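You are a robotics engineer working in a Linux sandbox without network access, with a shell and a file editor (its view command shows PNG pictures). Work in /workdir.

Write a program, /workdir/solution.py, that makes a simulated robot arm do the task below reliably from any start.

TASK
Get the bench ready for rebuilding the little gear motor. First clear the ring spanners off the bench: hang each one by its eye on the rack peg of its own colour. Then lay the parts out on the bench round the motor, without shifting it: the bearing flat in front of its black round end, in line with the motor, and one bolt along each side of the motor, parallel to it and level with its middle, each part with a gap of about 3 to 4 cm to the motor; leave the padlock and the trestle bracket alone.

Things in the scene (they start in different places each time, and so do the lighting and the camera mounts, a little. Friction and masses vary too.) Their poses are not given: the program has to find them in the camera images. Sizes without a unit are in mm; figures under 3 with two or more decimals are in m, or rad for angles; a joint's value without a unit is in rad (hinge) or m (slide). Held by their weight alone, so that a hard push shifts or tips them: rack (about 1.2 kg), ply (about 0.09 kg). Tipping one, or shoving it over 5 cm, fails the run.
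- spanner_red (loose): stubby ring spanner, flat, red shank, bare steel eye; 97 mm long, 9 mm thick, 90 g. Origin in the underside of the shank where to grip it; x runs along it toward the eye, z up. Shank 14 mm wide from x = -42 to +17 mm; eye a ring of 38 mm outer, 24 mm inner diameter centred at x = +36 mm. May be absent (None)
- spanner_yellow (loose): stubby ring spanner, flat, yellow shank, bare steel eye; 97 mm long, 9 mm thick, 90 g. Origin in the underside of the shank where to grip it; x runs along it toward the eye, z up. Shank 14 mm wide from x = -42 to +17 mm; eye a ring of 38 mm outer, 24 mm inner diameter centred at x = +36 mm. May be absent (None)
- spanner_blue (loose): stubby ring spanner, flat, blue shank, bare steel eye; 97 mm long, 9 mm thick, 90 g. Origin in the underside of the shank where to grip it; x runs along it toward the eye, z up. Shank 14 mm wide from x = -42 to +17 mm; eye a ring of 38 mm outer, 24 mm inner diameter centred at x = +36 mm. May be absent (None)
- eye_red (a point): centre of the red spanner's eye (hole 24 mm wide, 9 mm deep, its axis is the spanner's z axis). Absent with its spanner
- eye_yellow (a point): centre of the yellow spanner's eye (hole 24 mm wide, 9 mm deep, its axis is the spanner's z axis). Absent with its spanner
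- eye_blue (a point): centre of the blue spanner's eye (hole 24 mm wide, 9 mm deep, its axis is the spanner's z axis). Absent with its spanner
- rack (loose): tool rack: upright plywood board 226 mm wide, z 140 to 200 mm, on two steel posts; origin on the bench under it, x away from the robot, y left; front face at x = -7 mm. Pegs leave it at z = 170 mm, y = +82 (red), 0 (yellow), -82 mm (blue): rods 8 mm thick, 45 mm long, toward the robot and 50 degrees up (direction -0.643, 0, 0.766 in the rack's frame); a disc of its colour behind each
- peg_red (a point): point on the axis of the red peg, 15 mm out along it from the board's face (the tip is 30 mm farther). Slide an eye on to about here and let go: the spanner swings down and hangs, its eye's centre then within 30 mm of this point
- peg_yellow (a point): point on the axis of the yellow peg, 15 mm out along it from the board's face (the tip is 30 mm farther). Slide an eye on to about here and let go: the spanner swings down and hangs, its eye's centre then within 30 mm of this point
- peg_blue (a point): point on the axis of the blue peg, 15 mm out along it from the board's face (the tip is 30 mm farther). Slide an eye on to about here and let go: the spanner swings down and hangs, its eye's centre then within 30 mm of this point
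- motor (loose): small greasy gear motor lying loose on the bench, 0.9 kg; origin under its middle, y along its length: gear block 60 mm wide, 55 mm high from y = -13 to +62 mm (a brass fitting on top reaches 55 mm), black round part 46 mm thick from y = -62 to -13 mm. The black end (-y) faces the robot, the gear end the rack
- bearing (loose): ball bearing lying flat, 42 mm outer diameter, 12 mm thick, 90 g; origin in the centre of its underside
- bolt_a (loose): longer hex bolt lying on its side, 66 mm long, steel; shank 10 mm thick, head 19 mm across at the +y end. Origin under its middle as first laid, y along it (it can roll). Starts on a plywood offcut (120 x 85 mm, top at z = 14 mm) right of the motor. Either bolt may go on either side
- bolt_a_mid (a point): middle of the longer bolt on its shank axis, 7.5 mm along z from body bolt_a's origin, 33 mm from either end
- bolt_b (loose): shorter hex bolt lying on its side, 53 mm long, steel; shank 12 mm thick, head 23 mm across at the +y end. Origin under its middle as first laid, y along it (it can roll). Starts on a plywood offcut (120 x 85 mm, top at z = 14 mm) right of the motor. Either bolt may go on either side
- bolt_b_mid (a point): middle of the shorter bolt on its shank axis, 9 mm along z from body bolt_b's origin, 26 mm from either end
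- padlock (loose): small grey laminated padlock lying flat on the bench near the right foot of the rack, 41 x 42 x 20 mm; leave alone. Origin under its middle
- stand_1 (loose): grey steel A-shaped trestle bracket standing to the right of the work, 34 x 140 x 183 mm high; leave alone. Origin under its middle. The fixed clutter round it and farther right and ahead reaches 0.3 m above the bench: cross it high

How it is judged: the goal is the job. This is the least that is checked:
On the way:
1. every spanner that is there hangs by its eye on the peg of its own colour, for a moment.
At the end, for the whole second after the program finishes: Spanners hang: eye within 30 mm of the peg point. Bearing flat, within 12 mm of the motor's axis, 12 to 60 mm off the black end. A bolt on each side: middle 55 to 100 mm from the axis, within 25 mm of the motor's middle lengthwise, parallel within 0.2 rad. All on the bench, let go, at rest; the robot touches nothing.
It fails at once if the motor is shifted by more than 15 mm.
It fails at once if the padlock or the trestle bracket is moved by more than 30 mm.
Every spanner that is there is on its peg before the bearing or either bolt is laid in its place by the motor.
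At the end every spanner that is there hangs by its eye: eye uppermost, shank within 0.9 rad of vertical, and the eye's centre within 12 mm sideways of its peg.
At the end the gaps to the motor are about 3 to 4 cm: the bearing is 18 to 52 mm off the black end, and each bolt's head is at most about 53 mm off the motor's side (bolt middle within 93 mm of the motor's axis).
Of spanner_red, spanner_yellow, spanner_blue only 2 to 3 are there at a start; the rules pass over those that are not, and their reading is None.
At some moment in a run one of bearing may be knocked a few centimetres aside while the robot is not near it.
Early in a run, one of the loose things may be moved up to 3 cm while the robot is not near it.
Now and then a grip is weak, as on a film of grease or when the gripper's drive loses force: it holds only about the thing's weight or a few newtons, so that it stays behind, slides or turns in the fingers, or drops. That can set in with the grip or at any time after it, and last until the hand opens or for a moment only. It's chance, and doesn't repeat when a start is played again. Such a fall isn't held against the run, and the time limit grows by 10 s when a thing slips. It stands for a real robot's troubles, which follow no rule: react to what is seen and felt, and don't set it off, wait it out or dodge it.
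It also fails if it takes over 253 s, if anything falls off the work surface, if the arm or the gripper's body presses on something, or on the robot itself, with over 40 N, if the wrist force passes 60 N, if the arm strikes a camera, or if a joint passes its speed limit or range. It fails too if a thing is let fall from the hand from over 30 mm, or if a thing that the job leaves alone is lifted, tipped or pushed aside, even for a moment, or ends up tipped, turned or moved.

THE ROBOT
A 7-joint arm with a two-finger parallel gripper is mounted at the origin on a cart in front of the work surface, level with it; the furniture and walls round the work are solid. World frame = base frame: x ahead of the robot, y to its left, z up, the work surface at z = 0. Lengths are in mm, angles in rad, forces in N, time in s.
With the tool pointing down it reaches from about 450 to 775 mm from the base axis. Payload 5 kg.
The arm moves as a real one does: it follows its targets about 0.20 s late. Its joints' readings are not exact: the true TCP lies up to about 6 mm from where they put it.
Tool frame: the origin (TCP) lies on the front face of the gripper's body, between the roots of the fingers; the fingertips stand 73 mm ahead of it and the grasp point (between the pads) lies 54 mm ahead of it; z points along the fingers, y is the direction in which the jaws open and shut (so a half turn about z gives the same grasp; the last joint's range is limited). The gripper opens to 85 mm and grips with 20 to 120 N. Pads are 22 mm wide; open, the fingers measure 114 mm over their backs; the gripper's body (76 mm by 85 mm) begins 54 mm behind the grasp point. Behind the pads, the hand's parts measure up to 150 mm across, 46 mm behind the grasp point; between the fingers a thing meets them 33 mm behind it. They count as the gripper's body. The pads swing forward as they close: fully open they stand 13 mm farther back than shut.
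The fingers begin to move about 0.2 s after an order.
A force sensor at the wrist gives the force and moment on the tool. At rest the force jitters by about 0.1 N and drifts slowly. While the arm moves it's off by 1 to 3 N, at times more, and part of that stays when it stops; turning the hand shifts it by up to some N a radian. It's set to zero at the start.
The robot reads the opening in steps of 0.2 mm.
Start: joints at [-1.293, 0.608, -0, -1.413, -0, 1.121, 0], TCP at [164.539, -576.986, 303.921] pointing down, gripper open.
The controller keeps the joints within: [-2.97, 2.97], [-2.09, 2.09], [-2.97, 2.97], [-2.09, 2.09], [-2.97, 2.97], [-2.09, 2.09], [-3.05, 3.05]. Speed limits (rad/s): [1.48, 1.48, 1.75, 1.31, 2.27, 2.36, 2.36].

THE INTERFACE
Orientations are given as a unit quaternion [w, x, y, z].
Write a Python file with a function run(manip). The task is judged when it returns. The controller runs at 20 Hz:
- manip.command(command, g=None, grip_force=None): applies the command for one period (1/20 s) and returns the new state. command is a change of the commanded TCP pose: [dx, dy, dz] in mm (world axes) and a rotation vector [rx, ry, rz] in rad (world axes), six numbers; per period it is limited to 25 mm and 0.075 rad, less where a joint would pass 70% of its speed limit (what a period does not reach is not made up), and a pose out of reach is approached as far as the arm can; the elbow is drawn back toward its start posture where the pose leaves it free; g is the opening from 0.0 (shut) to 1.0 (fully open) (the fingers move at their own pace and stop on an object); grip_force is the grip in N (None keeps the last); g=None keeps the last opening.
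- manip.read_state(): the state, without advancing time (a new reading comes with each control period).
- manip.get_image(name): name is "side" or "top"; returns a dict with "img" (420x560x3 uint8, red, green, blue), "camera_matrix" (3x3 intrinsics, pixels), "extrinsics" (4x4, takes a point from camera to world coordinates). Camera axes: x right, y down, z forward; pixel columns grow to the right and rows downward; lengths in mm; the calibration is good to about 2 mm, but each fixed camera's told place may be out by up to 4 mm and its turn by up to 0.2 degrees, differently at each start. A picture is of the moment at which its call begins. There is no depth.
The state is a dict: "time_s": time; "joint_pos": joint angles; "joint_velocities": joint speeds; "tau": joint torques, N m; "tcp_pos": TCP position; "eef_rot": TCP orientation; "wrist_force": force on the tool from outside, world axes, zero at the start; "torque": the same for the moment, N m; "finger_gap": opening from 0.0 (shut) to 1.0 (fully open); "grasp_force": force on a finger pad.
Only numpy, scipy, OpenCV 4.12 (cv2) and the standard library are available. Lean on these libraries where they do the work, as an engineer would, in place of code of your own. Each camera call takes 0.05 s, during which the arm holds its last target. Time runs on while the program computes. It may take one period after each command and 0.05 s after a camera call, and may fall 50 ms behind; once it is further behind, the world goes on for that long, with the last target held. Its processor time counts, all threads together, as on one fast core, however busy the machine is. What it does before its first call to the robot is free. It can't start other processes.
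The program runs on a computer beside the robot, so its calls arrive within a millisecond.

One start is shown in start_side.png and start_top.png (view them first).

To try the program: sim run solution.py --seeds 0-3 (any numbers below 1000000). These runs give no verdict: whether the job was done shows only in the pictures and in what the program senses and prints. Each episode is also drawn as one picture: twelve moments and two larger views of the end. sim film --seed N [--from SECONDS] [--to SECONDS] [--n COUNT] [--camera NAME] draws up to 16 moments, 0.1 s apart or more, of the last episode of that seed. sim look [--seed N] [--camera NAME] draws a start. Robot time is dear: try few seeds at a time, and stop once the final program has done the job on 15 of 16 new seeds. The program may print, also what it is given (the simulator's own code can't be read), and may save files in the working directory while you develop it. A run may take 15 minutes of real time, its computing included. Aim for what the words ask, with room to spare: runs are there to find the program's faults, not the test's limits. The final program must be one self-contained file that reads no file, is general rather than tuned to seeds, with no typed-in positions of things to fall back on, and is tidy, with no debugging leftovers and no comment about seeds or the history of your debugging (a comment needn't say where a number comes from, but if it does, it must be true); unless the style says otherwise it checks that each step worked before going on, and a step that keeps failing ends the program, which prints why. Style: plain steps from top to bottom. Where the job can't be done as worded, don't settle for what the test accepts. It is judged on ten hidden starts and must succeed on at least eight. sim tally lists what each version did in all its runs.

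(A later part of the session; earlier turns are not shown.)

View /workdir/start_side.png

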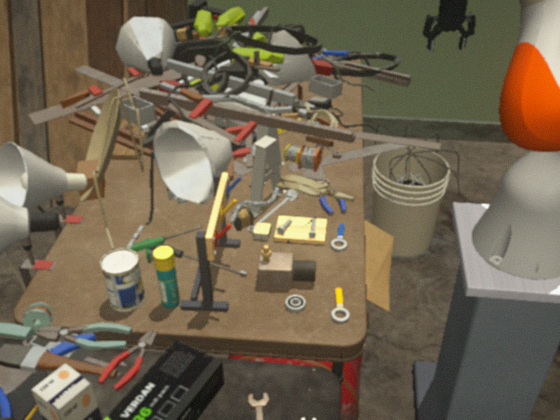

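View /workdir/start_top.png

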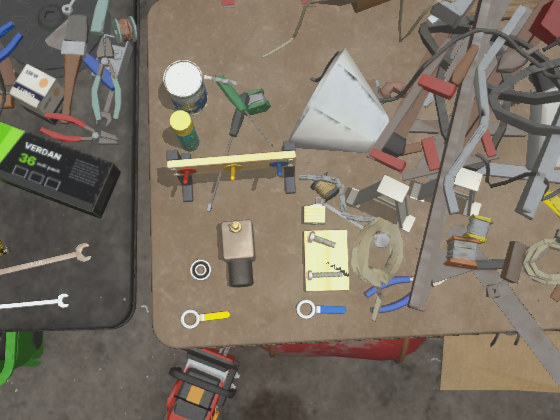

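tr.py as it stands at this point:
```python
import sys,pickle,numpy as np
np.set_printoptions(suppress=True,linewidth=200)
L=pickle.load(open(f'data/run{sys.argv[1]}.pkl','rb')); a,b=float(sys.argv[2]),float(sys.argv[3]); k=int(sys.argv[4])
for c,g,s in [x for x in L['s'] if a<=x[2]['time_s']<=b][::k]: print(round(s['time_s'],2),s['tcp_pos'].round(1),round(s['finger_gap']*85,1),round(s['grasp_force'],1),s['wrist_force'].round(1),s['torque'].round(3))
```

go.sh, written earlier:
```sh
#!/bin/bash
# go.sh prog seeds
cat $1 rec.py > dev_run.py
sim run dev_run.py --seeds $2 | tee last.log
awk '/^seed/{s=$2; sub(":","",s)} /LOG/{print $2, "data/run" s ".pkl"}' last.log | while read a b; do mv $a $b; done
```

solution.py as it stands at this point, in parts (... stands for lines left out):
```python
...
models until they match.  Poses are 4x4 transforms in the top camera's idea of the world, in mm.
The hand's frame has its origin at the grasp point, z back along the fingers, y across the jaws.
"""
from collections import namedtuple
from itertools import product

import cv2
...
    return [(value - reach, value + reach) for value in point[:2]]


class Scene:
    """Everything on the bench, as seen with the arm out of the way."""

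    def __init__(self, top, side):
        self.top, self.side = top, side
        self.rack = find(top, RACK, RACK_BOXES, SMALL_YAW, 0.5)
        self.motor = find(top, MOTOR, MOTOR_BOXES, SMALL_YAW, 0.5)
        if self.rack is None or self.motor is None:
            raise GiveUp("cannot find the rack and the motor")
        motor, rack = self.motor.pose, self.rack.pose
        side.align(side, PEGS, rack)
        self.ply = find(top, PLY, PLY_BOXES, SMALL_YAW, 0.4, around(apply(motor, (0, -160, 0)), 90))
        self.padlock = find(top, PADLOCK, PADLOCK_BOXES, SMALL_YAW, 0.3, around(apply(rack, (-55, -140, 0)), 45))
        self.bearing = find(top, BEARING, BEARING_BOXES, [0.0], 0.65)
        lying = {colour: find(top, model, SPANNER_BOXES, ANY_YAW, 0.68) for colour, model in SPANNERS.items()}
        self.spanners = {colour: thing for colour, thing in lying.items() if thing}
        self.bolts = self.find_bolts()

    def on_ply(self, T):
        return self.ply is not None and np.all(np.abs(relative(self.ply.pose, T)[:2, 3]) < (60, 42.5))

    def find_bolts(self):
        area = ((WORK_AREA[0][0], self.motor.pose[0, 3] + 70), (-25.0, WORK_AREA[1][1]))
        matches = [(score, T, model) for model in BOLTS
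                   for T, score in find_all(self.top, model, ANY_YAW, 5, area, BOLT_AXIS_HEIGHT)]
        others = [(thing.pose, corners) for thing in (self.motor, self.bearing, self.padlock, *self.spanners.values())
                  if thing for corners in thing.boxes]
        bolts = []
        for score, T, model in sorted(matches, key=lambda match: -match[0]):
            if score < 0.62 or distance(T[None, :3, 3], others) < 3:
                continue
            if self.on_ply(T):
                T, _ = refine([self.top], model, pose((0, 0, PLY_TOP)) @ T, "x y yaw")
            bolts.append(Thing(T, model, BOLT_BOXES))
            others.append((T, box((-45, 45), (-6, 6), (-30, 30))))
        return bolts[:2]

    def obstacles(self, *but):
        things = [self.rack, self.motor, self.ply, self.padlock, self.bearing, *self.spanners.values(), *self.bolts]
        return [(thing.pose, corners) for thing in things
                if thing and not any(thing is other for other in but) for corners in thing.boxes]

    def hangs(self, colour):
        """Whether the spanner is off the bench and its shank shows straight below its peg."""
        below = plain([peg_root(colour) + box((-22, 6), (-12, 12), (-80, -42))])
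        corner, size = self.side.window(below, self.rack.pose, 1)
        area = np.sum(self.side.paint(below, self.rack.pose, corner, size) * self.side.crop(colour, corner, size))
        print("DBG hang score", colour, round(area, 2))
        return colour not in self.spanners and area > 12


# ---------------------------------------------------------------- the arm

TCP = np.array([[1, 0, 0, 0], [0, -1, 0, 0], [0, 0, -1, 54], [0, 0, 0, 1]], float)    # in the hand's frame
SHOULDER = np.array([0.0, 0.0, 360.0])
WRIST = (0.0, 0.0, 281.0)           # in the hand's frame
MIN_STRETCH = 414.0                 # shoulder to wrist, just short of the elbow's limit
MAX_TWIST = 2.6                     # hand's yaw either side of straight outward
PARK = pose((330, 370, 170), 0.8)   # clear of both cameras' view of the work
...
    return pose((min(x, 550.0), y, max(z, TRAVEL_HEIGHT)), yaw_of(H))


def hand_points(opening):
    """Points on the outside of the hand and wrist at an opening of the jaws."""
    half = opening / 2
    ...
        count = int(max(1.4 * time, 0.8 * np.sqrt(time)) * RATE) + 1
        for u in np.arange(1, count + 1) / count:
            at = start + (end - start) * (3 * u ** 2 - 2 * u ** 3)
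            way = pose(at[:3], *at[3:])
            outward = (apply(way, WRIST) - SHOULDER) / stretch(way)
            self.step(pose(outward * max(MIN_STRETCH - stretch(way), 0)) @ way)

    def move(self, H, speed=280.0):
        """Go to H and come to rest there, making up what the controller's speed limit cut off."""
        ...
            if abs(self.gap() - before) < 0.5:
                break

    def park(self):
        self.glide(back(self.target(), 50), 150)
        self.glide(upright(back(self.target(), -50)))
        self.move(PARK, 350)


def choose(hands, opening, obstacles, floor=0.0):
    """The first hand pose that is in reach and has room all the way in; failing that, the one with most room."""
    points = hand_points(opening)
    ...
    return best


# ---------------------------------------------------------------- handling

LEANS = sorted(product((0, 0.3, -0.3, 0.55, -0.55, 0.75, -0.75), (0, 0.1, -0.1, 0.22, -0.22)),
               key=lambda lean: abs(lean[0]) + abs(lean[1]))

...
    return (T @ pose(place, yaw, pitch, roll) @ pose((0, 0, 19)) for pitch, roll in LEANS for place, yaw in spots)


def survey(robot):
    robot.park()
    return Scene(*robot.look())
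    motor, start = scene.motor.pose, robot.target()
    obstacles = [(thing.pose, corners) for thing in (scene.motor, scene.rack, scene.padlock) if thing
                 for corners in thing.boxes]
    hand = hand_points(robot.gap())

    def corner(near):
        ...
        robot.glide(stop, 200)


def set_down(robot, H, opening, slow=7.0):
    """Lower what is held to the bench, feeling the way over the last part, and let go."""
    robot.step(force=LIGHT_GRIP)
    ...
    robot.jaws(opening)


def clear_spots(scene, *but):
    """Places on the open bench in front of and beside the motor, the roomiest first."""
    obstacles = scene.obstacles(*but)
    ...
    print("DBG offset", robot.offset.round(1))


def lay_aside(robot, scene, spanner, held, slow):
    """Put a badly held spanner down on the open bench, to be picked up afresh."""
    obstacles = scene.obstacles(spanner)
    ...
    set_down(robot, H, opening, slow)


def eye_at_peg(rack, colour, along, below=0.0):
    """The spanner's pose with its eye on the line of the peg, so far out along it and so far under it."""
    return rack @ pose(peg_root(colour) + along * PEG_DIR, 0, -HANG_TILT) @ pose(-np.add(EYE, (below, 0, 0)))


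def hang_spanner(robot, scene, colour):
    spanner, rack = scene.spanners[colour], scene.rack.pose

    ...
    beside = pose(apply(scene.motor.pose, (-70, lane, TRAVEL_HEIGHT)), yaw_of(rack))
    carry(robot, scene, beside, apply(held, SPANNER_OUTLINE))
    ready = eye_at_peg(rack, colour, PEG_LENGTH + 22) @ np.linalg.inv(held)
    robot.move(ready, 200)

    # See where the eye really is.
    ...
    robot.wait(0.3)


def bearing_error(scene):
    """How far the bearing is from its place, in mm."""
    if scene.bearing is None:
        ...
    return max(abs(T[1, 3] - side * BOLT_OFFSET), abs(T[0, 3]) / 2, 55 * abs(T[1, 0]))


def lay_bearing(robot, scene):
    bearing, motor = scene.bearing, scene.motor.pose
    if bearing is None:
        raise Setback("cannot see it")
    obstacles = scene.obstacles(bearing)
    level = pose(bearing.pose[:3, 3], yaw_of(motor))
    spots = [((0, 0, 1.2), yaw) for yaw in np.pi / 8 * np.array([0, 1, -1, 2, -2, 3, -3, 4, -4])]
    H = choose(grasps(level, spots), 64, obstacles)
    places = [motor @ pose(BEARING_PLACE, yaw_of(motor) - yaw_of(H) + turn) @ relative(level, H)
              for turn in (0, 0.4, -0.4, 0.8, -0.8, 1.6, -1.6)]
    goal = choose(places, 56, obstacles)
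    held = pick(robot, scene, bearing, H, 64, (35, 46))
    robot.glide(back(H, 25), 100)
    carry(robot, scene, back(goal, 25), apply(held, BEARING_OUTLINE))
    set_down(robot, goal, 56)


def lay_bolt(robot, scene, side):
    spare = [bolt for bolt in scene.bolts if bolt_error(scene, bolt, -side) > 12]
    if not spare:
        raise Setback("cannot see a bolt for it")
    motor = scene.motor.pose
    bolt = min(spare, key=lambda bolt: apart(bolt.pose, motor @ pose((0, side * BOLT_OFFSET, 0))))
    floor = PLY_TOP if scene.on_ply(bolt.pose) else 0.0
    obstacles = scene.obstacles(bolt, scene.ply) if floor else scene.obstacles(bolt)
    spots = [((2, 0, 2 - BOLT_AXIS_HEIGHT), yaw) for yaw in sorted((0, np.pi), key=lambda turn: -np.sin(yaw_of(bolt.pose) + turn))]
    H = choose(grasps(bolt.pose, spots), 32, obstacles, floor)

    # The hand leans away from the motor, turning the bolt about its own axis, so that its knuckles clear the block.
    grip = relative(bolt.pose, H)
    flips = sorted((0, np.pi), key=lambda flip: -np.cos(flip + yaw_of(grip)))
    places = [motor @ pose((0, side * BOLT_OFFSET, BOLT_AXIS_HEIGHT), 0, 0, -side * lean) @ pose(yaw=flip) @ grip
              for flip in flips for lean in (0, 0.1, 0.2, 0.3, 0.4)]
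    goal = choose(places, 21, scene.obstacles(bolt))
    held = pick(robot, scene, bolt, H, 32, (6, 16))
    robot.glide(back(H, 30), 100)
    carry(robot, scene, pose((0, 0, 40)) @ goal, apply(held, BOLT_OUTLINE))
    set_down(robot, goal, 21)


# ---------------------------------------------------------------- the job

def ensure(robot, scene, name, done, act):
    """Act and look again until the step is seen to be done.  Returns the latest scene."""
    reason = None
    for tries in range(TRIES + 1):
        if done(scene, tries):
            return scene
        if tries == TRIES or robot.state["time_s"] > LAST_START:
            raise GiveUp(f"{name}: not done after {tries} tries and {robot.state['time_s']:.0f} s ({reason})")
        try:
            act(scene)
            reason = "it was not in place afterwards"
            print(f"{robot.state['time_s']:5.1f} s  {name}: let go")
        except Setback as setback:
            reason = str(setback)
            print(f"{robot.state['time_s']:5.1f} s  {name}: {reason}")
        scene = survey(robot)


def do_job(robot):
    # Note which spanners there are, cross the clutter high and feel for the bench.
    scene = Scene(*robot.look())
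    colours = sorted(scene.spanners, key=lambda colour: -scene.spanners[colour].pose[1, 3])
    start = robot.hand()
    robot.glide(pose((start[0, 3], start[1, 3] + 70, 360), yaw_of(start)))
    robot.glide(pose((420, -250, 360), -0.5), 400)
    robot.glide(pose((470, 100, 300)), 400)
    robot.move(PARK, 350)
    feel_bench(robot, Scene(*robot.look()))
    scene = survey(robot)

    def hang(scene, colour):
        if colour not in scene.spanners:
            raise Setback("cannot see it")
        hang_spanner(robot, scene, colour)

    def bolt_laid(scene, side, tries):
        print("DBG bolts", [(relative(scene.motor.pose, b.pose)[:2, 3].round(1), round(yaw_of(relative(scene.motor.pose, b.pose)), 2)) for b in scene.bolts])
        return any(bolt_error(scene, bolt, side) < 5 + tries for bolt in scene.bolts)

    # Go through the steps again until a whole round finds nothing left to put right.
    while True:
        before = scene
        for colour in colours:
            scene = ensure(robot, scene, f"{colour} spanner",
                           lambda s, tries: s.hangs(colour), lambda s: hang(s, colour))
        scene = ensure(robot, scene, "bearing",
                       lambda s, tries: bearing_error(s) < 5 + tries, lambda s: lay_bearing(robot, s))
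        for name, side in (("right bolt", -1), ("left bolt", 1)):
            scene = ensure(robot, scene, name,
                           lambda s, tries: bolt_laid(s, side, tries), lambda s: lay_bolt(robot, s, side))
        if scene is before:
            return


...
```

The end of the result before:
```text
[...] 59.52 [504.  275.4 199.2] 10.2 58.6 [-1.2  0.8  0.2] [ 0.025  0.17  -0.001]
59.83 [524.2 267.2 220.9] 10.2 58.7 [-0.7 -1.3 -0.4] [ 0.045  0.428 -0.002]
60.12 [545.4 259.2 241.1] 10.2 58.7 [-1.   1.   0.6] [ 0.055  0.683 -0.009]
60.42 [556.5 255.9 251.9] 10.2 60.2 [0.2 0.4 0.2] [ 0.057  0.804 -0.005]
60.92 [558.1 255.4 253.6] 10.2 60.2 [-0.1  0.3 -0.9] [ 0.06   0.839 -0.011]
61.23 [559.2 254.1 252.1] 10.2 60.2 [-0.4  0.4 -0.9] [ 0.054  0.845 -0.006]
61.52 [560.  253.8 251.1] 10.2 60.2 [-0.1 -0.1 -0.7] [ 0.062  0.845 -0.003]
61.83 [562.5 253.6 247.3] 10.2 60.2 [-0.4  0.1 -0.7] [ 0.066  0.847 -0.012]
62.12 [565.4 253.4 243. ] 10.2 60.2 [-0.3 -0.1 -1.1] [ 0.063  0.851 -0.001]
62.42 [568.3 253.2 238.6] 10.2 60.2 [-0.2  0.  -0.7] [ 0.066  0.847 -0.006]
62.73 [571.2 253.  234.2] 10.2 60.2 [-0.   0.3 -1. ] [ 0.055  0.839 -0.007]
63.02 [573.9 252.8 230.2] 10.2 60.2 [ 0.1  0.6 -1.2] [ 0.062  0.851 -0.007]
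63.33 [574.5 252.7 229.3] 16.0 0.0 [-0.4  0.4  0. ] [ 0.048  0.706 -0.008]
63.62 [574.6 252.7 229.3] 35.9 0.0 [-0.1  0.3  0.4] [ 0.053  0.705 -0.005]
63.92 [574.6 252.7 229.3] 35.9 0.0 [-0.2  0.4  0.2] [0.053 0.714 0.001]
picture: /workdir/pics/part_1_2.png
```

View /workdir/pics/part_1_2.png

```bash
cd /workdir; python3 tr.py 2 55.6 56.4 1
```

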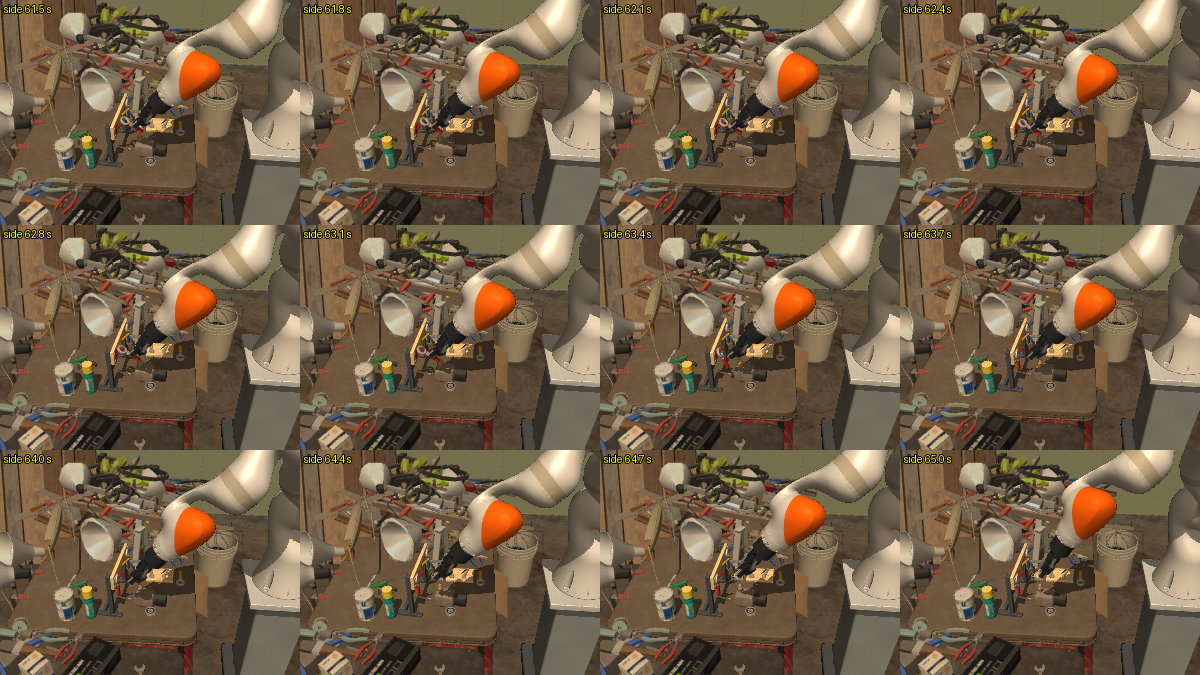

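```text
55.62 [434.7 142.6 107.6] 11.6 58.6 [ 0.2 -1.6 -1.4] [-0.065 -0.006  0.004]
55.67 [435.3 149.1 107.6] 11.6 58.6 [-0.7 -0.1 -1.9] [-0.061  0.006  0.001]
55.73 [436.  156.4 107.6] 11.6 58.6 [-1.6 -0.4 -0.8] [-0.052 -0.002 -0.   ]
55.77 [436.7 164.5 107.6] 11.6 58.6 [-0.5  0.3 -1.2] [-0.042 -0.009 -0.001]
55.83 [437.5 173.2 107.6] 11.6 58.6 [-0.2  0.6  0.4] [-0.036 -0.009 -0.   ]
55.88 [438.3 182.5 107.6] 12.0 50.2 [-0.6  0.9 -1. ] [-0.03  -0.004  0.005]
55.92 [439.1 192.1 107.6] 13.6 6.4 [-2.6  1.5 -0.4] [-0.002 -0.011  0.005]
55.98 [439.9 201.9 107.6] 11.2 50.1 [-2.5 -1.  -1.6] [-0.031 -0.003  0.001]
56.02 [440.7 211.8 107.6] 10.2 58.6 [-1.7 -1.3 -1.4] [-0.006 -0.01   0.   ]
56.08 [441.5 221.5 107.6] 10.2 58.6 [-0.2 -0.1 -2.1] [ 0.007 -0.014  0.001]
56.12 [442.2 231.  107.6] 10.2 58.6 [ 0.6 -0.7  0.3] [ 0.007 -0.018 -0.007]
56.17 [442.9 240.2 107.6] 10.2 58.6 [ 0.1  1.1 -0.7] [ 0.018 -0.013  0.007]
56.23 [443.5 248.7 107.6] 10.2 58.6 [ 0.4  1.8 -1.2] [ 0.026 -0.014  0.001]
56.27 [444.  256.5 107.6] 10.2 58.6 [-2.4  0.8 -1.8] [ 0.043 -0.014  0.009]
56.33 [444.5 263.5 107.6] 10.2 58.6 [-0.5 -0.6 -2. ] [ 0.047 -0.012  0.002]
56.38 [444.9 269.4 107.6] 10.2 58.6 [ 1.   0.1 -0.9] [ 0.062 -0.019 -0.   ]
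```

```bash
cd /workdir; cat > ed.py <<'E'
s=open('solution.py').read()
def rep(a,b):
    global s
    assert s.count(a)==1,(s.count(a),a); s=s.replace(a,b)
def between(a,b,new):
    global s
    i=s.index(a); j=s.index(b,i) if b else len(s); s=s[:i]+new+s[j:]
def done(): open('solution.py','w').write(s)
E
python3 - <<'E'
from ed import *
between('class Scene:','    def on_ply','''class Scene:
    """Everything on the bench, as seen with the arm out of the way.  Colours: the spanners known to be there."""

    def __init__(self, top, side, colours=None):
        self.top, self.side = top, side
        self.rack = find(top, RACK, RACK_BOXES, SMALL_YAW, 0.5)
        self.motor = find(top, MOTOR, MOTOR_BOXES, SMALL_YAW, 0.45)
        if self.rack is None or self.motor is None:
            raise GiveUp("cannot find the rack and the motor")
        motor, rack = self.motor.pose, self.rack.pose
        side.align(side, PEGS, rack)
        self.ply = find(top, PLY, PLY_BOXES, SMALL_YAW, 0.4, around(apply(motor, (0, -160, 0)), 90))
        self.padlock = find(top, PADLOCK, PADLOCK_BOXES, SMALL_YAW, 0.3, around(apply(rack, (-55, -140, 0)), 45))
        self.bearing = find(top, BEARING, BEARING_BOXES, [0.0], 0.6)
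        self.spanners, self.bolts = {}, []
        self.hanging = [colour for colour in colours or () if self.hangs(colour)]
        for colour in colours or PEG_Y:
            if colour not in self.hanging:
                self.add_spanner(colour, 0.55 if colours else 0.68)
        self.add_bolts()

    def hangs(self, colour):
        """Whether an eye shows on the peg and a shank of the peg's colour straight below it."""
        rack, root = self.rack.pose, peg_root(colour)
        below = plain([root + box((-22, 6), (-12, 12), (-80, -42))])
        corner, size = self.side.window(below, rack, 1)
        shank_pixels = np.sum(self.side.paint(below, rack, corner, size) * self.side.crop(colour, corner, size))
        upright_spanner = rack @ pose(root - (1, 0, EYE[0]), 0, -np.pi / 2)
        _, eye_score = find_near([self.top], {"steel": RING}, upright_spanner, (6, 6, 0))
        print("DBG hang score", colour, round(shank_pixels, 1), round(eye_score, 2))
        return shank_pixels > 10 and eye_score > 0.3

    def add_spanner(self, colour, least):
        spanner = find(self.top, SPANNERS[colour], SPANNER_BOXES, ANY_YAW, least)
        if spanner is None:
            return
        if distance(apply(spanner.pose, SPANNER_OUTLINE), self.obstacles()) == 0:
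            spanner = spanner._replace(pose=self.propped(spanner))
        self.spanners[colour] = spanner

    def propped(self, spanner):
        """The full pose of a spanner that may lie on or against something, from both cameras."""
        views, flat = [self.top, self.side], spanner.pose
        sight = np.cross(*(self.top.P[:2, :3] - np.outer(self.top.project(flat[:3, 3]), self.top.P[2, :3])))
        shifts = np.outer(np.arange(0, 66, 2), sight / sight[2])
        fits = []
        for pitch in (0, 0.3, -0.3, 0.6, -0.6):
            T = flat @ pose(pitch=pitch)
            scores = sum(view.matches(spanner.model, T, shifts) for view in views)
            fits.append((scores.max(), pose(shifts[scores.argmax()]) @ T))
        T, score = refine(views, spanner.model, max(fits, key=lambda fit: fit[0])[1], "x y z yaw pitch roll")
        print("DBG propped", coordinates(T).round(2), score)
        if score < np.mean([view.scorer(spanner.model, flat)(flat) for view in views]) + 0.06:
            return flat
        return pose((0, 0, max(0, -apply(T, np.vstack(SPANNER_BOXES))[:, 2].min()))) @ T

''')
between('    def hangs(self, colour):\n        """Whether the spanner is off','# ---------------------------------------------------------------- the arm','\n')
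rep('def find_bolts','def add_bolts')
rep('''        bolts = []
        for score''','''        for score''')
rep('if score < 0.62 or dist','if len(self.bolts) == 2 or score < 0.62 or dist')
rep('            bolts.append(','            self.bolts.append(')
rep('        return bolts[:2]\n','')
between('def choose(','def survey','''# ---------------------------------------------------------------- handling

Option = namedtuple("Option", "hand opening width cost")    # cost: mm of room worth giving up to avoid it
ENOUGH_ROOM = 12.0


def choose(options, obstacles, floor=0.0):
    """The reachable option with most room for the hand on its way in, less its cost."""
    best, most = None, -np.inf
    for option in sorted(options, key=lambda option: option.cost):
        slack = min(ENOUGH_ROOM, (option.opening - option.width) / 2)
        if slack - option.cost <= most:
            continue
        points = apply(option.hand, hand_points(option.opening))
        lift = np.array([0, 0, max(0, floor + 1.2 - points[:, 2].min())])
        H = pose(lift) @ option.hand
        if lift[2] > 5 or abs(twist(H)) > MAX_TWIST or min(stretch(H), stretch(back(H, 50))) < MIN_STRETCH:
            continue
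        swept = np.vstack([points + lift + length * H[:3, 2] for length in (0, 20, 50)])
        room = min(slack, distance(swept, obstacles))
        if room > 1.5 and room - option.cost > most:
            best, most = option._replace(hand=H), room - option.cost
    if best is None:
        raise Setback("there is no room for the hand")
    print("DBG choose", coordinates(best.hand).round(2), best.opening, best.cost, round(most + best.cost, 1))
    return best


def grasps(T, spots, slacks):
    """Ways to grip a thing, upright or leaning, at spots given as (fingertip place, yaw, width, cost)."""
    options = []
    for pitch, roll in product((0, 0.3, -0.3, 0.55, -0.55, 0.75, -0.75), (0, 0.1, -0.1, 0.22, -0.22)):
        lean = pose(pitch=pitch, roll=roll) @ pose((0, 0, 19))
        for place, yaw, width, cost in spots:
            H = T @ pose(np.add(place, (0, 0, 10 * abs(pitch) + 10 * abs(roll))), yaw) @ lean
            cost += 6 * (pitch != 0) + 5 * abs(pitch) + 25 * abs(roll)
            if H[2, 2] > 0.7:
                options += [Option(H, width + 2 * slack, width, cost) for slack in slacks]
    return options


''')
rep('def hand_points','@lru_cache\ndef hand_points')
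rep('from itertools','from functools import lru_cache\nfrom itertools')
between('def survey','def carry','''def survey(robot, colours):
    robot.park()
    return Scene(*robot.look(), colours)


def pick(robot, scene, thing, grasp):
    """Grip a thing.  Returns its pose in the hand's frame."""
    H = grasp.hand
    robot.step(opening=grasp.opening, force=GRIP)
    robot.glide(upright(H), 350)
    robot.move(back(H, 50))
    side = robot.look()[1]
    plainly_seen = side.align(scene.side, thing.model, thing.pose) > 0.6
    now, score = find_near([side], thing.model, thing.pose, (16, 22, 0))
    print("DBG side check", plainly_seen, (now - thing.pose)[:2, 3].round(1), round(score, 2))
    if plainly_seen and apart(now, thing.pose) > 6:
        raise Setback("it has moved")
    robot.move(back(H, 14), 100)
    contact = robot.creep(H, 9, 5)
    if contact is not None and contact[2, 3] > H[2, 3] + 3:
        raise Setback("a finger came down on something")
    held = relative(robot.hand(), thing.pose)
    robot.jaws(0)
    gap = robot.gap()
    print("DBG grip", round(robot.gap(), 1), round(robot.state["grasp_force"], 1), robot.state["wrist_force"].round(1))
    if not grasp.width - 6 < gap < grasp.width + 4:
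        robot.jaws(max(grasp.opening, gap + 6))
        raise Setback(f"the jaws closed to {gap:.0f} mm")
    robot.holding = True
    return held


''')
between('def set_down','def clear_spots','''def set_down(robot, place, slow=7.0, limit=4.0):
    """Lower what is held to the bench, feeling the way over the last part, and let go."""
    robot.move(pose((0, 0, slow)) @ place.hand, 100)
    robot.step(force=LIGHT_GRIP)
    robot.creep(place.hand, 8, limit)
    robot.jaws(place.opening)


''')
between('def lay_aside','def eye_at_peg','''def lay_aside(robot, scene, spanner, held):
    """Put a badly held spanner down on the open bench, to be picked up afresh."""
    obstacles, opening = scene.obstacles(spanner), round(robot.gap()) + 14
    options = []
    for spot, yaw in product(clear_spots(scene, spanner)[:25], np.arange(-3, 5) * np.pi / 4):
        outline = apply(pose(spot, yaw), SPANNER_OUTLINE)
        room = min(distance(outline, obstacles), outline[:, 0].min() - WORK_AREA[0][0] - 10, 25)
        if room > 8:
            options.append(Option(pose(spot, yaw) @ np.linalg.inv(held), opening, 0, (25 - room) / 3 + abs(yaw - 0.8)))
    place = choose(options, obstacles)
    robot.withdraw(150)
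    robot.glide(upright(place.hand), 200)
    set_down(robot, place, 55, 10)       # one end may hang low: the bench turns it level again


''')
between('    def park(self)','\n\n# ---------------------------------------------------------------- handling','''    def withdraw(self, speed):
        """Back straight out and stand the hand up at travelling height."""
        H = self.target()
        self.glide(back(H, 50), 150)
        self.glide(upright(H), speed)

    def park(self):
        if apart(self.target(), PARK) > 1:
            self.withdraw(280)
        self.move(PARK, 350)
''')
between('def hang_spanner','def bearing_error','''def see_eye(robot, scene, colour, held):
    """The pose of the spanner in the tilted hand, from both cameras; None unless it is about where expected."""
    top, side = robot.look()
    side.align(scene.side, {colour: PEGS[colour]}, scene.rack.pose)
    expected = robot.hand() @ held
    seen, score = find_near([top, side], HELD_EYE, expected, (20, 14, 20))
    slid = relative(expected, seen)[:3, 3]
    print("DBG eye", slid.round(1), round(score, 2), robot.state["joint_pos"].round(2))
    return seen if score > 0.33 and np.abs(slid).max() < 14 else None


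def hang_spanner(robot, scene, colour):
    if colour not in scene.spanners:
        raise Setback("cannot see it")
    spanner, rack, motor = scene.spanners[colour], scene.rack.pose, scene.motor.pose

    # Grip the shank.  Any other hold serves only to move the spanner into the open.
    spots = [((x, 0, 1.5), yaw, 14, cost + extra) for x, cost in ((-2, 0), (-12, 3), (-28, 8))
             for yaw, extra in ((0, 0), (np.pi, 8))]
    spots += [((EYE[0], 0, 1.5), yaw + flip, 38, 10) for yaw in (0, 0.6, -0.6) for flip in (0, np.pi)]
    grasp = choose(grasps(spanner.pose, spots, (12, 8, 5, 3.5)), scene.obstacles(spanner))
    held = pick(robot, scene, spanner, grasp)
    if held[0, 0] < np.cos(0.15) or not -5 < held[0, 3] < 15:
        lay_aside(robot, scene, spanner, held)
        raise Setback("it lay awkwardly and has been moved into the open")

    # Lift it, check the robot against the side camera, and put it back if the grip is weak.
    robot.move(back(grasp.hand, 30), 100)
    side = robot.look()[1]
    plainly_seen = side.align(scene.side, spanner.model, spanner.pose) > 0.6
    expected = robot.hand() @ held
    seen, score = find_near([side], HELD_EYE, expected, (12, 14, 0))
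    print("DBG lifted", (seen - expected)[:3, 3].round(1), plainly_seen, round(score, 2))
    if robot.state["grasp_force"] < GRIP / 3:
        set_down(robot, grasp, 25, 10)
        raise Setback("the grip was weak")
    if plainly_seen and score > 0.55 and abs(np.sin(yaw_of(grasp.hand))) > 0.9:
        learn_offset(robot, expected, seen)

    # Carry it to beside the motor, then up to just beyond the peg's tip, and see where the eye really is.
    lane = LANE if relative(motor, rack @ pose(peg_root(colour)))[1, 3] > 30 else -LANE
    carry(robot, scene, pose(apply(motor, (-82, lane, TRAVEL_HEIGHT)), yaw_of(rack)), apply(held, SPANNER_OUTLINE))
    if robot.state["grasp_force"] < GRIP / 3:
        lay_aside(robot, scene, spanner, held)
        raise Setback("the grip was weak")
    ready = eye_at_peg(rack, colour, PEG_LENGTH + 24) @ np.linalg.inv(held)
    robot.move(within_reach(ready), 200)
    seen = see_eye(robot, scene, colour, held)
    if seen is None:
        lay_aside(robot, scene, spanner, held)
        raise Setback("it turned in the fingers")
    learn_offset(robot, robot.hand() @ held, seen)

    # Slide the eye down the peg, and let go once the peg is seen to be through it.
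    for _ in range(2):
        now_held = relative(robot.hand(), seen)
        grip = np.linalg.inv(now_held)
        entry = within_reach(eye_at_peg(rack, colour, PEG_LENGTH + 11) @ grip)
        robot.move(entry, 60)
        robot.creep(eye_at_peg(rack, colour, 28, 3) @ grip, 18, 3)
        robot.wait(0.1)
        seen = see_eye(robot, scene, colour, now_held)
        threaded = seen is not None and on_peg(rack, colour, seen)
        if threaded or robot.creep(back(entry, 12), 18, 3) is not None:     # caught on the way out: it is on
            robot.jaws(36)
            robot.wait(0.3)
            return
        seen = see_eye(robot, scene, colour, held)
        if seen is None:
            break
    lay_aside(robot, scene, spanner, held)
    raise Setback("the eye did not go over the peg")


''')
rep('def see_eye','''def on_peg(rack, colour, T):
    """Whether the peg passes through the eye of a spanner at pose T."""
    eye = apply(relative(rack, T), EYE) - peg_root(colour)
    along = eye @ PEG_DIR
    print("DBG on peg", round(along, 1), (eye - along * PEG_DIR).round(1))
    return along < PEG_LENGTH - 7 and np.linalg.norm(eye - along * PEG_DIR) < 12


def see_eye''')
rep('''            way = pose(at[:3], *at[3:])
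            outward = (apply(way, WRIST) - SHOULDER) / stretch(way)
            self.step(pose(outward * max(MIN_STRETCH - stretch(way), 0)) @ way)
''','''            self.step(within_reach(pose(at[:3], *at[3:])))
''')
rep('def twist','''def within_reach(H):
    """H, moved away from the shoulder if the elbow cannot fold far enough for it."""
    return pose((apply(H, WRIST) - SHOULDER) * max(MIN_STRETCH / stretch(H) - 1, 0)) @ H


def twist''')
rep('robot.move(within_reach(ready), 200)','robot.move(ready, 200)')
rep('entry = within_reach(eye_at_peg(rack, colour, PEG_LENGTH + 11) @ grip)','entry = eye_at_peg(rack, colour, PEG_LENGTH + 11) @ grip')
between('def lay_bearing',None,'''def lay_bearing(robot, scene):
    bearing, motor = scene.bearing, scene.motor.pose
    if bearing is None:
        raise Setback("cannot see it")
    obstacles = scene.obstacles(bearing)
    level = pose(bearing.pose[:3, 3], yaw_of(motor))
    spots = [((0, 0, 0.5), yaw, 42, abs(yaw)) for yaw in np.arange(-4, 5) * np.pi / 8]
    grasp = choose(grasps(level, spots, (11, 7, 4)), obstacles)
    grip = pose(yaw=-yaw_of(relative(level, grasp.hand))) @ relative(level, grasp.hand)
    place = choose([Option(motor @ pose(BEARING_PLACE, yaw) @ grip, 56, 0, abs(yaw))
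                    for yaw in np.arange(-4, 5) * np.pi / 8], obstacles)
    held = pick(robot, scene, bearing, grasp)
    robot.glide(back(grasp.hand, 25), 100)
    carry(robot, scene, back(place.hand, 25), apply(held, BEARING_OUTLINE))
    set_down(robot, place)


def lay_bolt(robot, scene, side):
    spare = [bolt for bolt in scene.bolts if bolt_error(scene, bolt, -side) > 12]
    if not spare:
        raise Setback("cannot see a bolt for it")
    goal = scene.motor.pose @ pose((0, side * BOLT_OFFSET, BOLT_AXIS_HEIGHT))
    bolt = min(spare, key=lambda bolt: apart(bolt.pose, goal))
    floor = PLY_TOP if scene.on_ply(bolt.pose) else 0.0
    obstacles = scene.obstacles(bolt, scene.ply) if floor else scene.obstacles(bolt)
    spots = [((x, 0, 1.5 - BOLT_AXIS_HEIGHT), flip, 11, cost + 1 - np.cos(yaw_of(bolt.pose) + flip - 0.8))
             for x, cost in ((2, 0), (-10, 4)) for flip in (0, np.pi)]
    grasp = choose(grasps(bolt.pose, spots, (11, 8, 5, 3.5)), obstacles, floor)

    # The hand leans away from the motor, turning the bolt about its own axis, so that its knuckles clear the block.
    grip = relative(bolt.pose, grasp.hand)
    place = choose([Option(goal @ pose(roll=lean) @ pose(yaw=flip) @ grip, 21, -np.inf,
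                           12 * abs(lean) + 1 - np.cos(flip + yaw_of(grip)))
                    for flip in (0, np.pi) for lean in np.arange(-8, 9) * 0.05], scene.obstacles(bolt))
    held = pick(robot, scene, bolt, grasp)
    robot.glide(back(grasp.hand, 30), 100)
    carry(robot, scene, pose((0, 0, 40)) @ place.hand, apply(held, BOLT_OUTLINE))
    set_down(robot, place)


# ---------------------------------------------------------------- the job

def next_step(scene, colours, tries):
    """The first step that is still to do, as (name, action, arguments); None when the job is done."""
    for colour in colours:
        if colour not in scene.hanging:
            return f"{colour} spanner", hang_spanner, (colour,)
    if bearing_error(scene) > 5 + max(tries["bearing"] - 1, 0):
        return "bearing", lay_bearing, ()
    print("DBG bolts", [(relative(scene.motor.pose, b.pose)[:2, 3].round(1).tolist(), round(float(yaw_of(relative(scene.motor.pose, b.pose))), 2)) for b in scene.bolts])
    for name, side in (("right bolt", -1), ("left bolt", 1)):
        if all(bolt_error(scene, bolt, side) > 5 + max(tries[name] - 1, 0) for bolt in scene.bolts):
            return name, lay_bolt, (side,)
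    return None


def do_job(robot):
    # Note which spanners there are.  The leftmost goes first: it has the most room round it.
    spanners = Scene(*robot.look()).spanners
    colours = sorted(spanners, key=lambda colour: -spanners[colour].pose[1, 3])
    if len(colours) < 2:
        raise GiveUp("cannot find the spanners")

    # Cross the clutter high and feel for the bench.
    start = robot.hand()
    robot.glide(pose((start[0, 3], start[1, 3] + 70, 360), yaw_of(start)))
    robot.glide(pose((420, -250, 360), -0.5), 400)
    robot.glide(pose((470, 100, 300)), 400)
    robot.move(PARK, 350)
    feel_bench(robot, survey(robot, colours))

    # Look, do the first thing that is not yet right, and look again: spanners, bearing, bolts.
    tries = Counter()
    while step := next_step(scene := survey(robot, colours), colours, tries):
        name, action, arguments = step
        if tries[name] == TRIES or robot.state["time_s"] > LAST_START:
            raise GiveUp(f"{name} is not in place after {tries[name]} tries and {robot.state['time_s']:.0f} s")
        tries[name] += 1
        try:
            action(robot, scene, *arguments)
            outcome = "let go in its place"
        except Setback as setback:
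            outcome = setback
        print(f"{robot.state['time_s']:5.1f} s  {name}: {outcome}")


def run(manip):
    robot = Robot(manip)
    try:
        do_job(robot)
        print("Done: the spanners hang and the parts are laid out.")
    except (GiveUp, Setback) as reason:
        print("Stopped:", reason)
''')
rep('from collections import namedtuple','from collections import Counter, namedtuple')
rep('hand = hand_points(robot.gap())','hand = hand_points(round(robot.gap()))')
rep('TRIES = 5','TRIES = 6')
rep('''obstacles, opening = scene''','''obstacles, opening = scene''')
done()
E
time ./go.sh solution.py 2-3; sim tally | tail -2
```

```text
seed 2: stopped at 131.10 s: the program stopped with an error, or used up its computing time (131.1 s, 8.85 s of it while the program computed)
  peaks (forces smoothed over 0.04 s; joint_speed as a share of its limit): {'wrist_N': 14.2, 'joint_speed': 0.67}
  printed:
    Traceback (most recent call last):
      File "/workdir/dev_run.py", line 909, in run
        pickle.dump(log, open(fn, 'wb')); print('LOG', fn)
        ~~~~~~~~~~~^^^^^^^^^^^^^^^^^^^^^
    OSError: [Errno 27] File too large
    DBG hang score blue 0.0 0.29
    DBG hang score red 0.0 0.32
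    DBG hang score yellow 0.0 0.3
    DBG contact [-1.9 -0.7  9.5] short [ 0.   0.  11.6]
    DBG touch [520. 114.   0.] [ 0.          0.         -2.64753798]
    DBG hang score blue 0.0 0.31
    DBG hang score red 0.0 0.32
    DBG hang score yellow 0.0 0.29
    DBG choose [432.45 241.12  20.5    1.44   0.     0.  ] 38 0 12.0
    DBG side check True [0. 0.] 0.87
    DBG grip 11.8 58.6 [-2.9 -1.  11.4]
    DBG lifted [ 1.5 -0.4  0. ] True 0.74
    DBG offset [ 1.5 -0.2 -2.6]
    DBG route [[432.0, 117.0, 50.0], [468.0, 114.0, 130.0]]
    DBG eye [-1.4  1.9 -0.7] 0.5 [ 0.69  0.47 -0.53 -2.07  0.04 -0.    0.32]
    DBG offset [ 1.7  1.7 -2.6]
    DBG eye [-0.4  0.4  0.4] 0.4 [ 0.59  0.56 -0.44 -2.02  0.02 -0.06  0.33]
    DBG on peg 28.6 [-2.6  0.4 -2.2]
     34.3 s  blue spanner: let go in its place
    DBG hang score blue 38.8 0.81
    DBG hang score red 0.0 0.08
    DBG hang score yellow 0.0 0.32
    DBG choose [434.94 128.08  20.5    1.43   0.     0.  ] 38 0 12.0
    DBG side check True [-0.1 -0.4] 0.91
    DBG grip 11.8 58.6 [-3.   0.4 12.9]
    DBG lifted [ 0.2 -0.7  0. ] True 0.76
    DBG offset [ 1.9  1.7 -2.6]
    DBG route [[448.0, 286.0, 50.0], [484.0, 283.0, 130.0]]
    DBG eye [ 0.4  1.7 -0.8] 0.59 [ 1.09  0.65 -0.68 -1.84 -0.19  0.21  0.88]
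    DBG offset [ 2.1  3.4 -2.6]
    DBG eye [-0.8  0.3 -0.6] 0.48 [ 1.01  0.73 -0.63 -1.8  -0.19  0.15  0.89]
    DBG on peg 27.7 [-2.9  0.3 -2.5]
     55.5 s  red spanner: let go in its place
    DBG hang score blue 37.6 0.81
    DBG hang score red 95.7 0.83
    DBG hang score yellow 0.0 0.31
    DBG choose [443.15  14.75  20.5    1.63   0.     0.  ] 30 0 6.3
    DBG side check True [-0.  -0.1] 0.88
    DBG grip 11.8 59.1 [-3.   0.4 13.6]
    DBG lifted [ 0.5 -0.6  0. ] True 0.77
    DBG offset [ 2.5  3.4 -2.6]
    DBG route [[468.0, 114.0, 130.0]]
    DBG eye [ 2.3 -0.9 -0.3] 0.56 [ 0.96  0.56 -0.67 -1.98 -0.01  0.08  0.55]
    DBG offset [ 2.4  2.5 -2.6]
    DBG eye [-1.  -0.  -0.3] 0.56 [ 0.87  0.65 -0.59 -1.94 -0.03  0.02  0.58]
    DBG on peg 28.0 [-3.1 -0.  -2.6]
     75.8 s  yellow spanner: let go in its place
    DBG hang score blue 31.7 0.81
    DBG hang score red 75.4 0.84
    DBG hang score yellow 47.9 0.8
    DBG bearing [109.2  52.2]
    DBG choose [5.5416e+02 2.4897e+02 2.1650e+01 1.4800e+00 3.0000e-01 0.0000e+00] 64 9.070796326794897 11.0
    DBG choose [ 4.4571e+02  2.0088e+02  2.1650e+01 -9.0000e-02  3.0000e-01 -0.0000e+00] 56 0.0 12.0
    DBG side check True [ 0.3 -0. ] 0.63
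    DBG grip 38.8 58.6 [-3.5  1.5 13.9]
    DBG route [[550.0, 271.0, 130.0], [468.0, 199.0, 130.0], [453.0, 200.0, 46.0]]
     93.2 s  bearing: let go in its place
    DBG hang score blue 31.7 0.81
    DBG hang score red 75.2 0.84
    DBG hang score yellow 48.4 0.8
    DBG bearing [-1.   0.2]
    DBG bolts [([30.5, -168.6], 1.78), ([-32.2, -182.2], 1.44)]
    DBG choose [571.6   21.6   34.5    1.68   0.     0.  ] 33 0.3649035738878541 11.0
    DBG choose [ 5.5217e+02  1.1294e+02  2.3280e+01 -1.0000e-01  0.0000e+00  2.0000e-01] 21 2.4000000000000004 12.0
    DBG side check True [0.1 0. ] 0.84
    DBG grip 9.3 58.6 [-0.7  0.4  3.3]
    DBG route [[432.0, 117.0, 65.0], [552.0, 113.0, 63.0]]
    110.5 s  right bolt: let go in its place
    DBG hang score blue 33.4 0.81
    DBG hang score red 77.9 0.84
    DBG hang score yellow 50.9 0.8
    DBG bearing [-1.1  0.1]
    DBG bolts [([-0.6, -73.7], 0.01), ([-32.1, -182.3], 1.44)]
    DBG choose [508.58  13.95  34.5    1.34   0.     0.  ] 33 0.1425981666850027 11.0
    DBG choose [ 5.6712e+02  2.6740e+02  2.3280e+01 -1.0000e-01  0.0000e+00 -2.0000e-01] 21 2.4000000000000004 12.0
    DBG side check True [-0.1  0. ] 0.78
    DBG grip 7.1 58.7 [-0.6 -0.2  3.2]
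    DBG route [[432.0, 117.0, 64.0], [448.0, 286.0, 64.0], [567.0, 267.0, 63.0]]
    128.0 s  left bolt: let go in its place
    DBG hang score blue 33.7 0.81
    DBG hang score red 80.3 0.83
    DBG hang score yellow 51.5 0.8
    DBG bearing [-1.   0.2]
    DBG bolts [([-0.4, 73.7], -0.0), ([-0.5, -73.7], 0.01)]
    Done: the spanners hang and the parts are laid out.
seed 3: stopped at 126.92 s: the program stopped with an error, or used up its computing time (126.92 s, 8.77 s of it while the program computed)
  peaks (forces smoothed over 0.04 s; joint_speed as a share of its limit): {'wrist_N': 18.71, 'joint_speed': 0.64}
  printed:
    Traceback (most recent call last):
      File "/workdir/dev_run.py", line 909, in run
        pickle.dump(log, open(fn, 'wb')); print('LOG', fn)
        ~~~~~~~~~~~^^^^^^^^^^^^^^^^^^^^^
    OSError: [Errno 27] File too large
    DBG hang score red 0.0 0.37
    DBG hang score blue 0.0 0.49
    DBG hang score yellow 0.0 0.64
    DBG contact [-1.7 -0.1  8. ] short [ 0.   0.  11.4]
    DBG touch [489. 103.   0.] [ 0.          0.         -2.43856964]
    DBG hang score red 0.0 0.37
    DBG hang score blue 0.0 0.49
    DBG hang score yellow 0.0 0.63
    DBG choose [ 4.3399e+02  2.3105e+02  2.1410e+01  1.5700e+00  0.0000e+00 -1.0000e-01] 38 2.5 10.9
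    DBG side check True [-0.1  0.4] 0.87
    DBG grip 11.8 58.6 [-3.2 -1.3 13.1]
    DBG lifted [-1.8  1.8  0. ] True 0.86
    DBG offset [-1.7 -0.  -2.4]
    DBG route [[469.0, 270.0, 130.0]]
    DBG eye [ 4.  -0.9  0.5] 0.57 [ 1.16  0.66 -0.74 -1.87 -0.22  0.23  0.87]
    DBG offset [-1.8 -0.7 -2.4]
    DBG eye [-1.6  0.  -2.2] 0.54 [ 1.08  0.75 -0.69 -1.83 -0.22  0.17  0.9 ]
    DBG on peg 26.1 [-3.5 -0.  -3. ]
     33.8 s  red spanner: let go in its place
    DBG hang score red 89.7 0.84
    DBG hang score blue 0.0 0.45
    DBG hang score yellow 0.0 0.47
    DBG choose [431.2  122.01  20.5    1.49   0.     0.  ] 38 0 12.0
    DBG side check True [0.2 0.3] 0.85
    DBG grip 11.8 59.9 [-0.9 -0.4 -0.2]
    DBG lifted [0.5 4.6 0. ] True 0.8
    DBG offset [-1.6 -0.7 -2.4]
    DBG route [[420.0, 103.0, 51.0], [456.0, 100.0, 130.0]]
    DBG eye [ 2.5 -1.6 -3.2] 0.5 [ 0.42  0.42 -0.28 -2.08  0.12 -0.03  0.06]
    DBG offset [-1.6 -2.3 -2.4]
    DBG eye [0.1 0.2 0.4] 0.42 [ 0.38  0.52 -0.24 -2.04  0.07 -0.09  0.12]
    DBG on peg 28.7 [-2.3  0.2 -1.9]
     54.1 s  blue spanner: let go in its place
    DBG hang score red 87.5 0.84
    DBG hang score blue 25.4 0.8
    DBG hang score yellow 0.0 0.62
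    DBG choose [429.73   9.98  20.5    1.76   0.     0.  ] 38 0 10.9
    DBG side check True [0.1 1.9] 0.81
    DBG grip 11.8 58.6 [-2.8 -0.5 13.6]
    DBG lifted [0.8 2.1 0. ] True 0.8
    DBG offset [-0.4 -2.1 -2.4]
    DBG route [[456.0, 100.0, 130.0]]
    DBG eye [1.1 0.2 2. ] 0.54 [ 0.85  0.51 -0.57 -2.02  0.08  0.03  0.33]
    DBG offset [-0.4 -1.9 -2.4]
    DBG eye [-1.1  0.1 -0.3] 0.53 [ 0.74  0.6  -0.48 -1.97  0.04 -0.03  0.38]
    DBG on peg 28.0 [-3.2  0.1 -2.7]
     74.9 s  yellow spanner: let go in its place
    DBG hang score red 71.9 0.84
    DBG hang score blue 21.3 0.8
    DBG hang score yellow 32.2 0.85
    DBG bearing [50.  76.9]
    DBG choose [482.67 260.52  19.5   -0.86   0.     0.  ] 64 0.7853981633974483 11.0
    DBG choose [ 4.2689e+02  1.8771e+02  1.9500e+01 -8.0000e-02  0.0000e+00  0.0000e+00] 56 0.0 12.0
    DBG side check True [0.3 1.3] 0.75
    DBG grip 39.2 58.0 [-3.8 -2.  18. ]
    DBG route [[427.0, 188.0, 45.0]]
     90.9 s  bearing: let go in its place
    DBG hang score red 71.2 0.84
    DBG hang score blue 21.3 0.8
    DBG hang score yellow 31.9 0.85
    DBG bearing [-0.9 -0.5]
    DBG bolts [([27.9, -162.2], 1.4), ([-25.4, -174.5], 1.56)]
    DBG choose [560.34  16.64  34.5    1.32   0.     0.  ] 33 0.13173102571978057 11.0
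    DBG choose [ 5.4053e+02  1.0104e+02  2.3280e+01 -8.0000e-02  0.0000e+00  2.0000e-01] 21 2.4000000000000004 12.0
    DBG side check True [0.7 1.5] 0.8
    DBG grip 9.3 58.6 [-0.6 -0.3  3.1]
    DBG route [[541.0, 101.0, 63.0]]
    106.2 s  right bolt: let go in its place
    DBG hang score red 79.9 0.84
    DBG hang score blue 23.4 0.8
    DBG hang score yellow 36.1 0.85
    DBG bearing [-0.8 -0.1]
    DBG bolts [([-1.2, -74.3], -0.01), ([-26.2, -174.4], 1.55)]
    DBG choose [505.9    8.69  34.5    1.47   0.     0.  ] 33 0.2191155847264209 11.0
    DBG choose [ 5.5216e+02  2.5600e+02  2.3280e+01 -7.0000e-02  0.0000e+00 -2.0000e-01] 21 2.4000000000000004 12.0
    DBG side check True [0.2 1.2] 0.88
    DBG grip 7.1 58.7 [-0.1 -0.4  3.2]
    DBG route [[421.0, 103.0, 65.0], [433.0, 272.0, 65.0], [552.0, 256.0, 63.0]]
    123.8 s  left bolt: let go in its place
    DBG hang score red 71.5 0.84
    DBG hang score blue 21.5 0.8
    DBG hang score yellow 33.3 0.85
    DBG bearing [-1.   0.1]
    DBG bolts [([-2.0, 73.4], 0.0), ([-1.5, -74.1], -0.01)]
    Done: the spanners hang and the parts are laid out.
seed 2 drawn, picture: /workdir/pics/film_22_2.png
seed 3 drawn, picture: /workdir/pics/film_22_3.png
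2 run
version 6, dev_run.py: 2 runs, on seeds 2-3; peak wrist force 19 N, highest fall 4 mm, largest shift of a thing to be left alone 0 mm
The program as it stands hasn't run.
mv: cannot stat 'open(fn,': No such file or directory
mv: cannot stat 'open(fn,': No such file or directory

real	2m18.263s
user	0m0.024s
sys	0m0.015s
```

View /workdir/pics/film_22_2.png

```bash
cd /workdir; ls -la data/r2*; rm data/r2*; df -h . | tail -1
```

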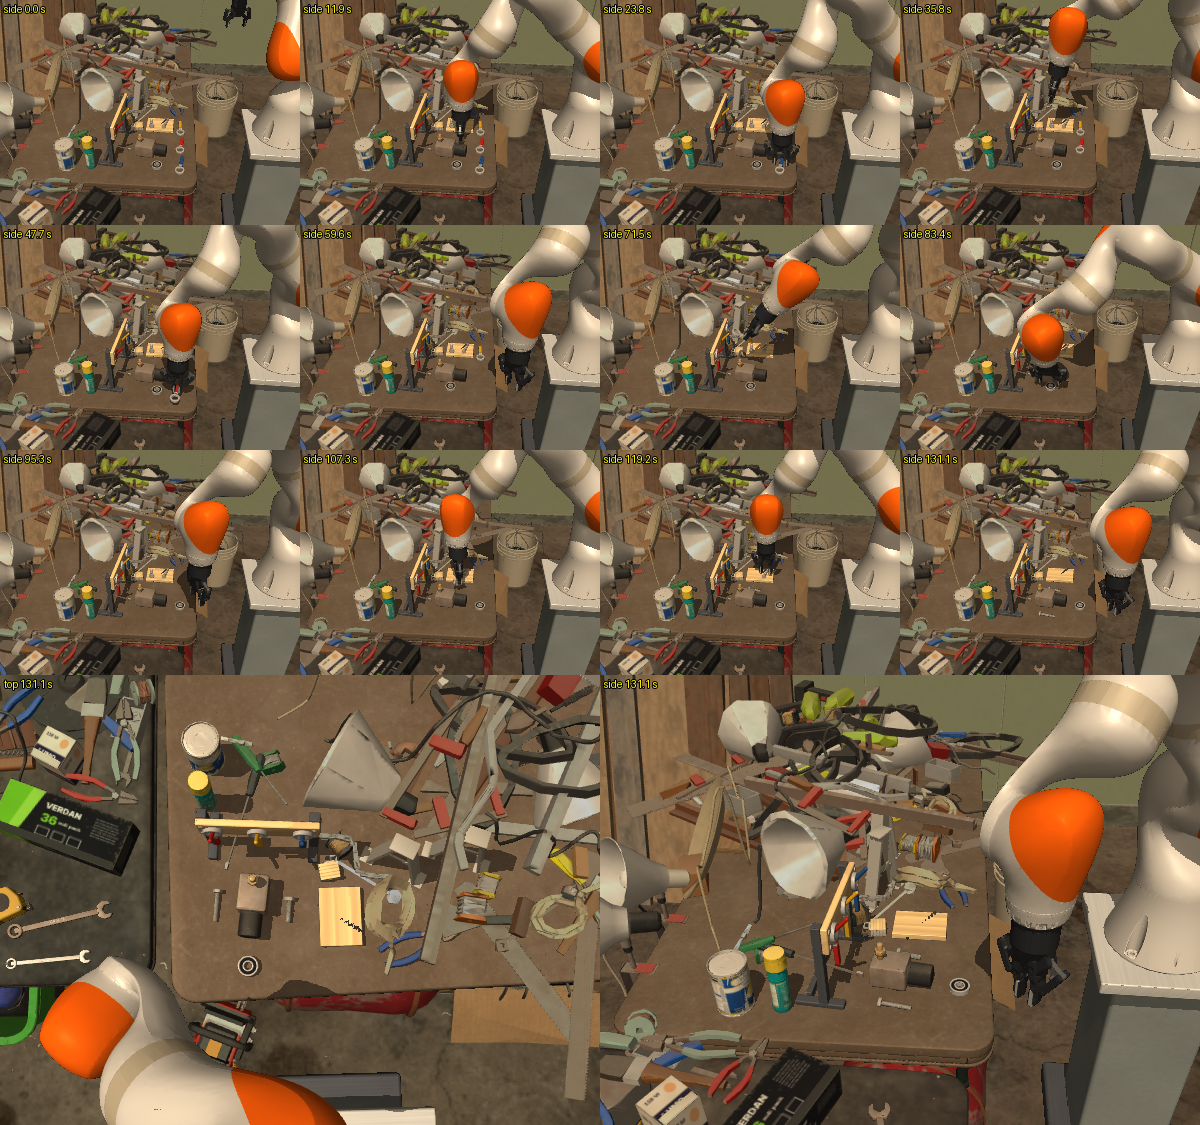

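```text
-rw-r--r-- 1 agent agent 67108864 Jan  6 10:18 data/r230599723_1511.pkl
-rw-r--r-- 1 agent agent 67108864 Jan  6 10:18 data/r230599724_1510.pkl
/dev/vda        252G  2.3G   79G   3% /
```

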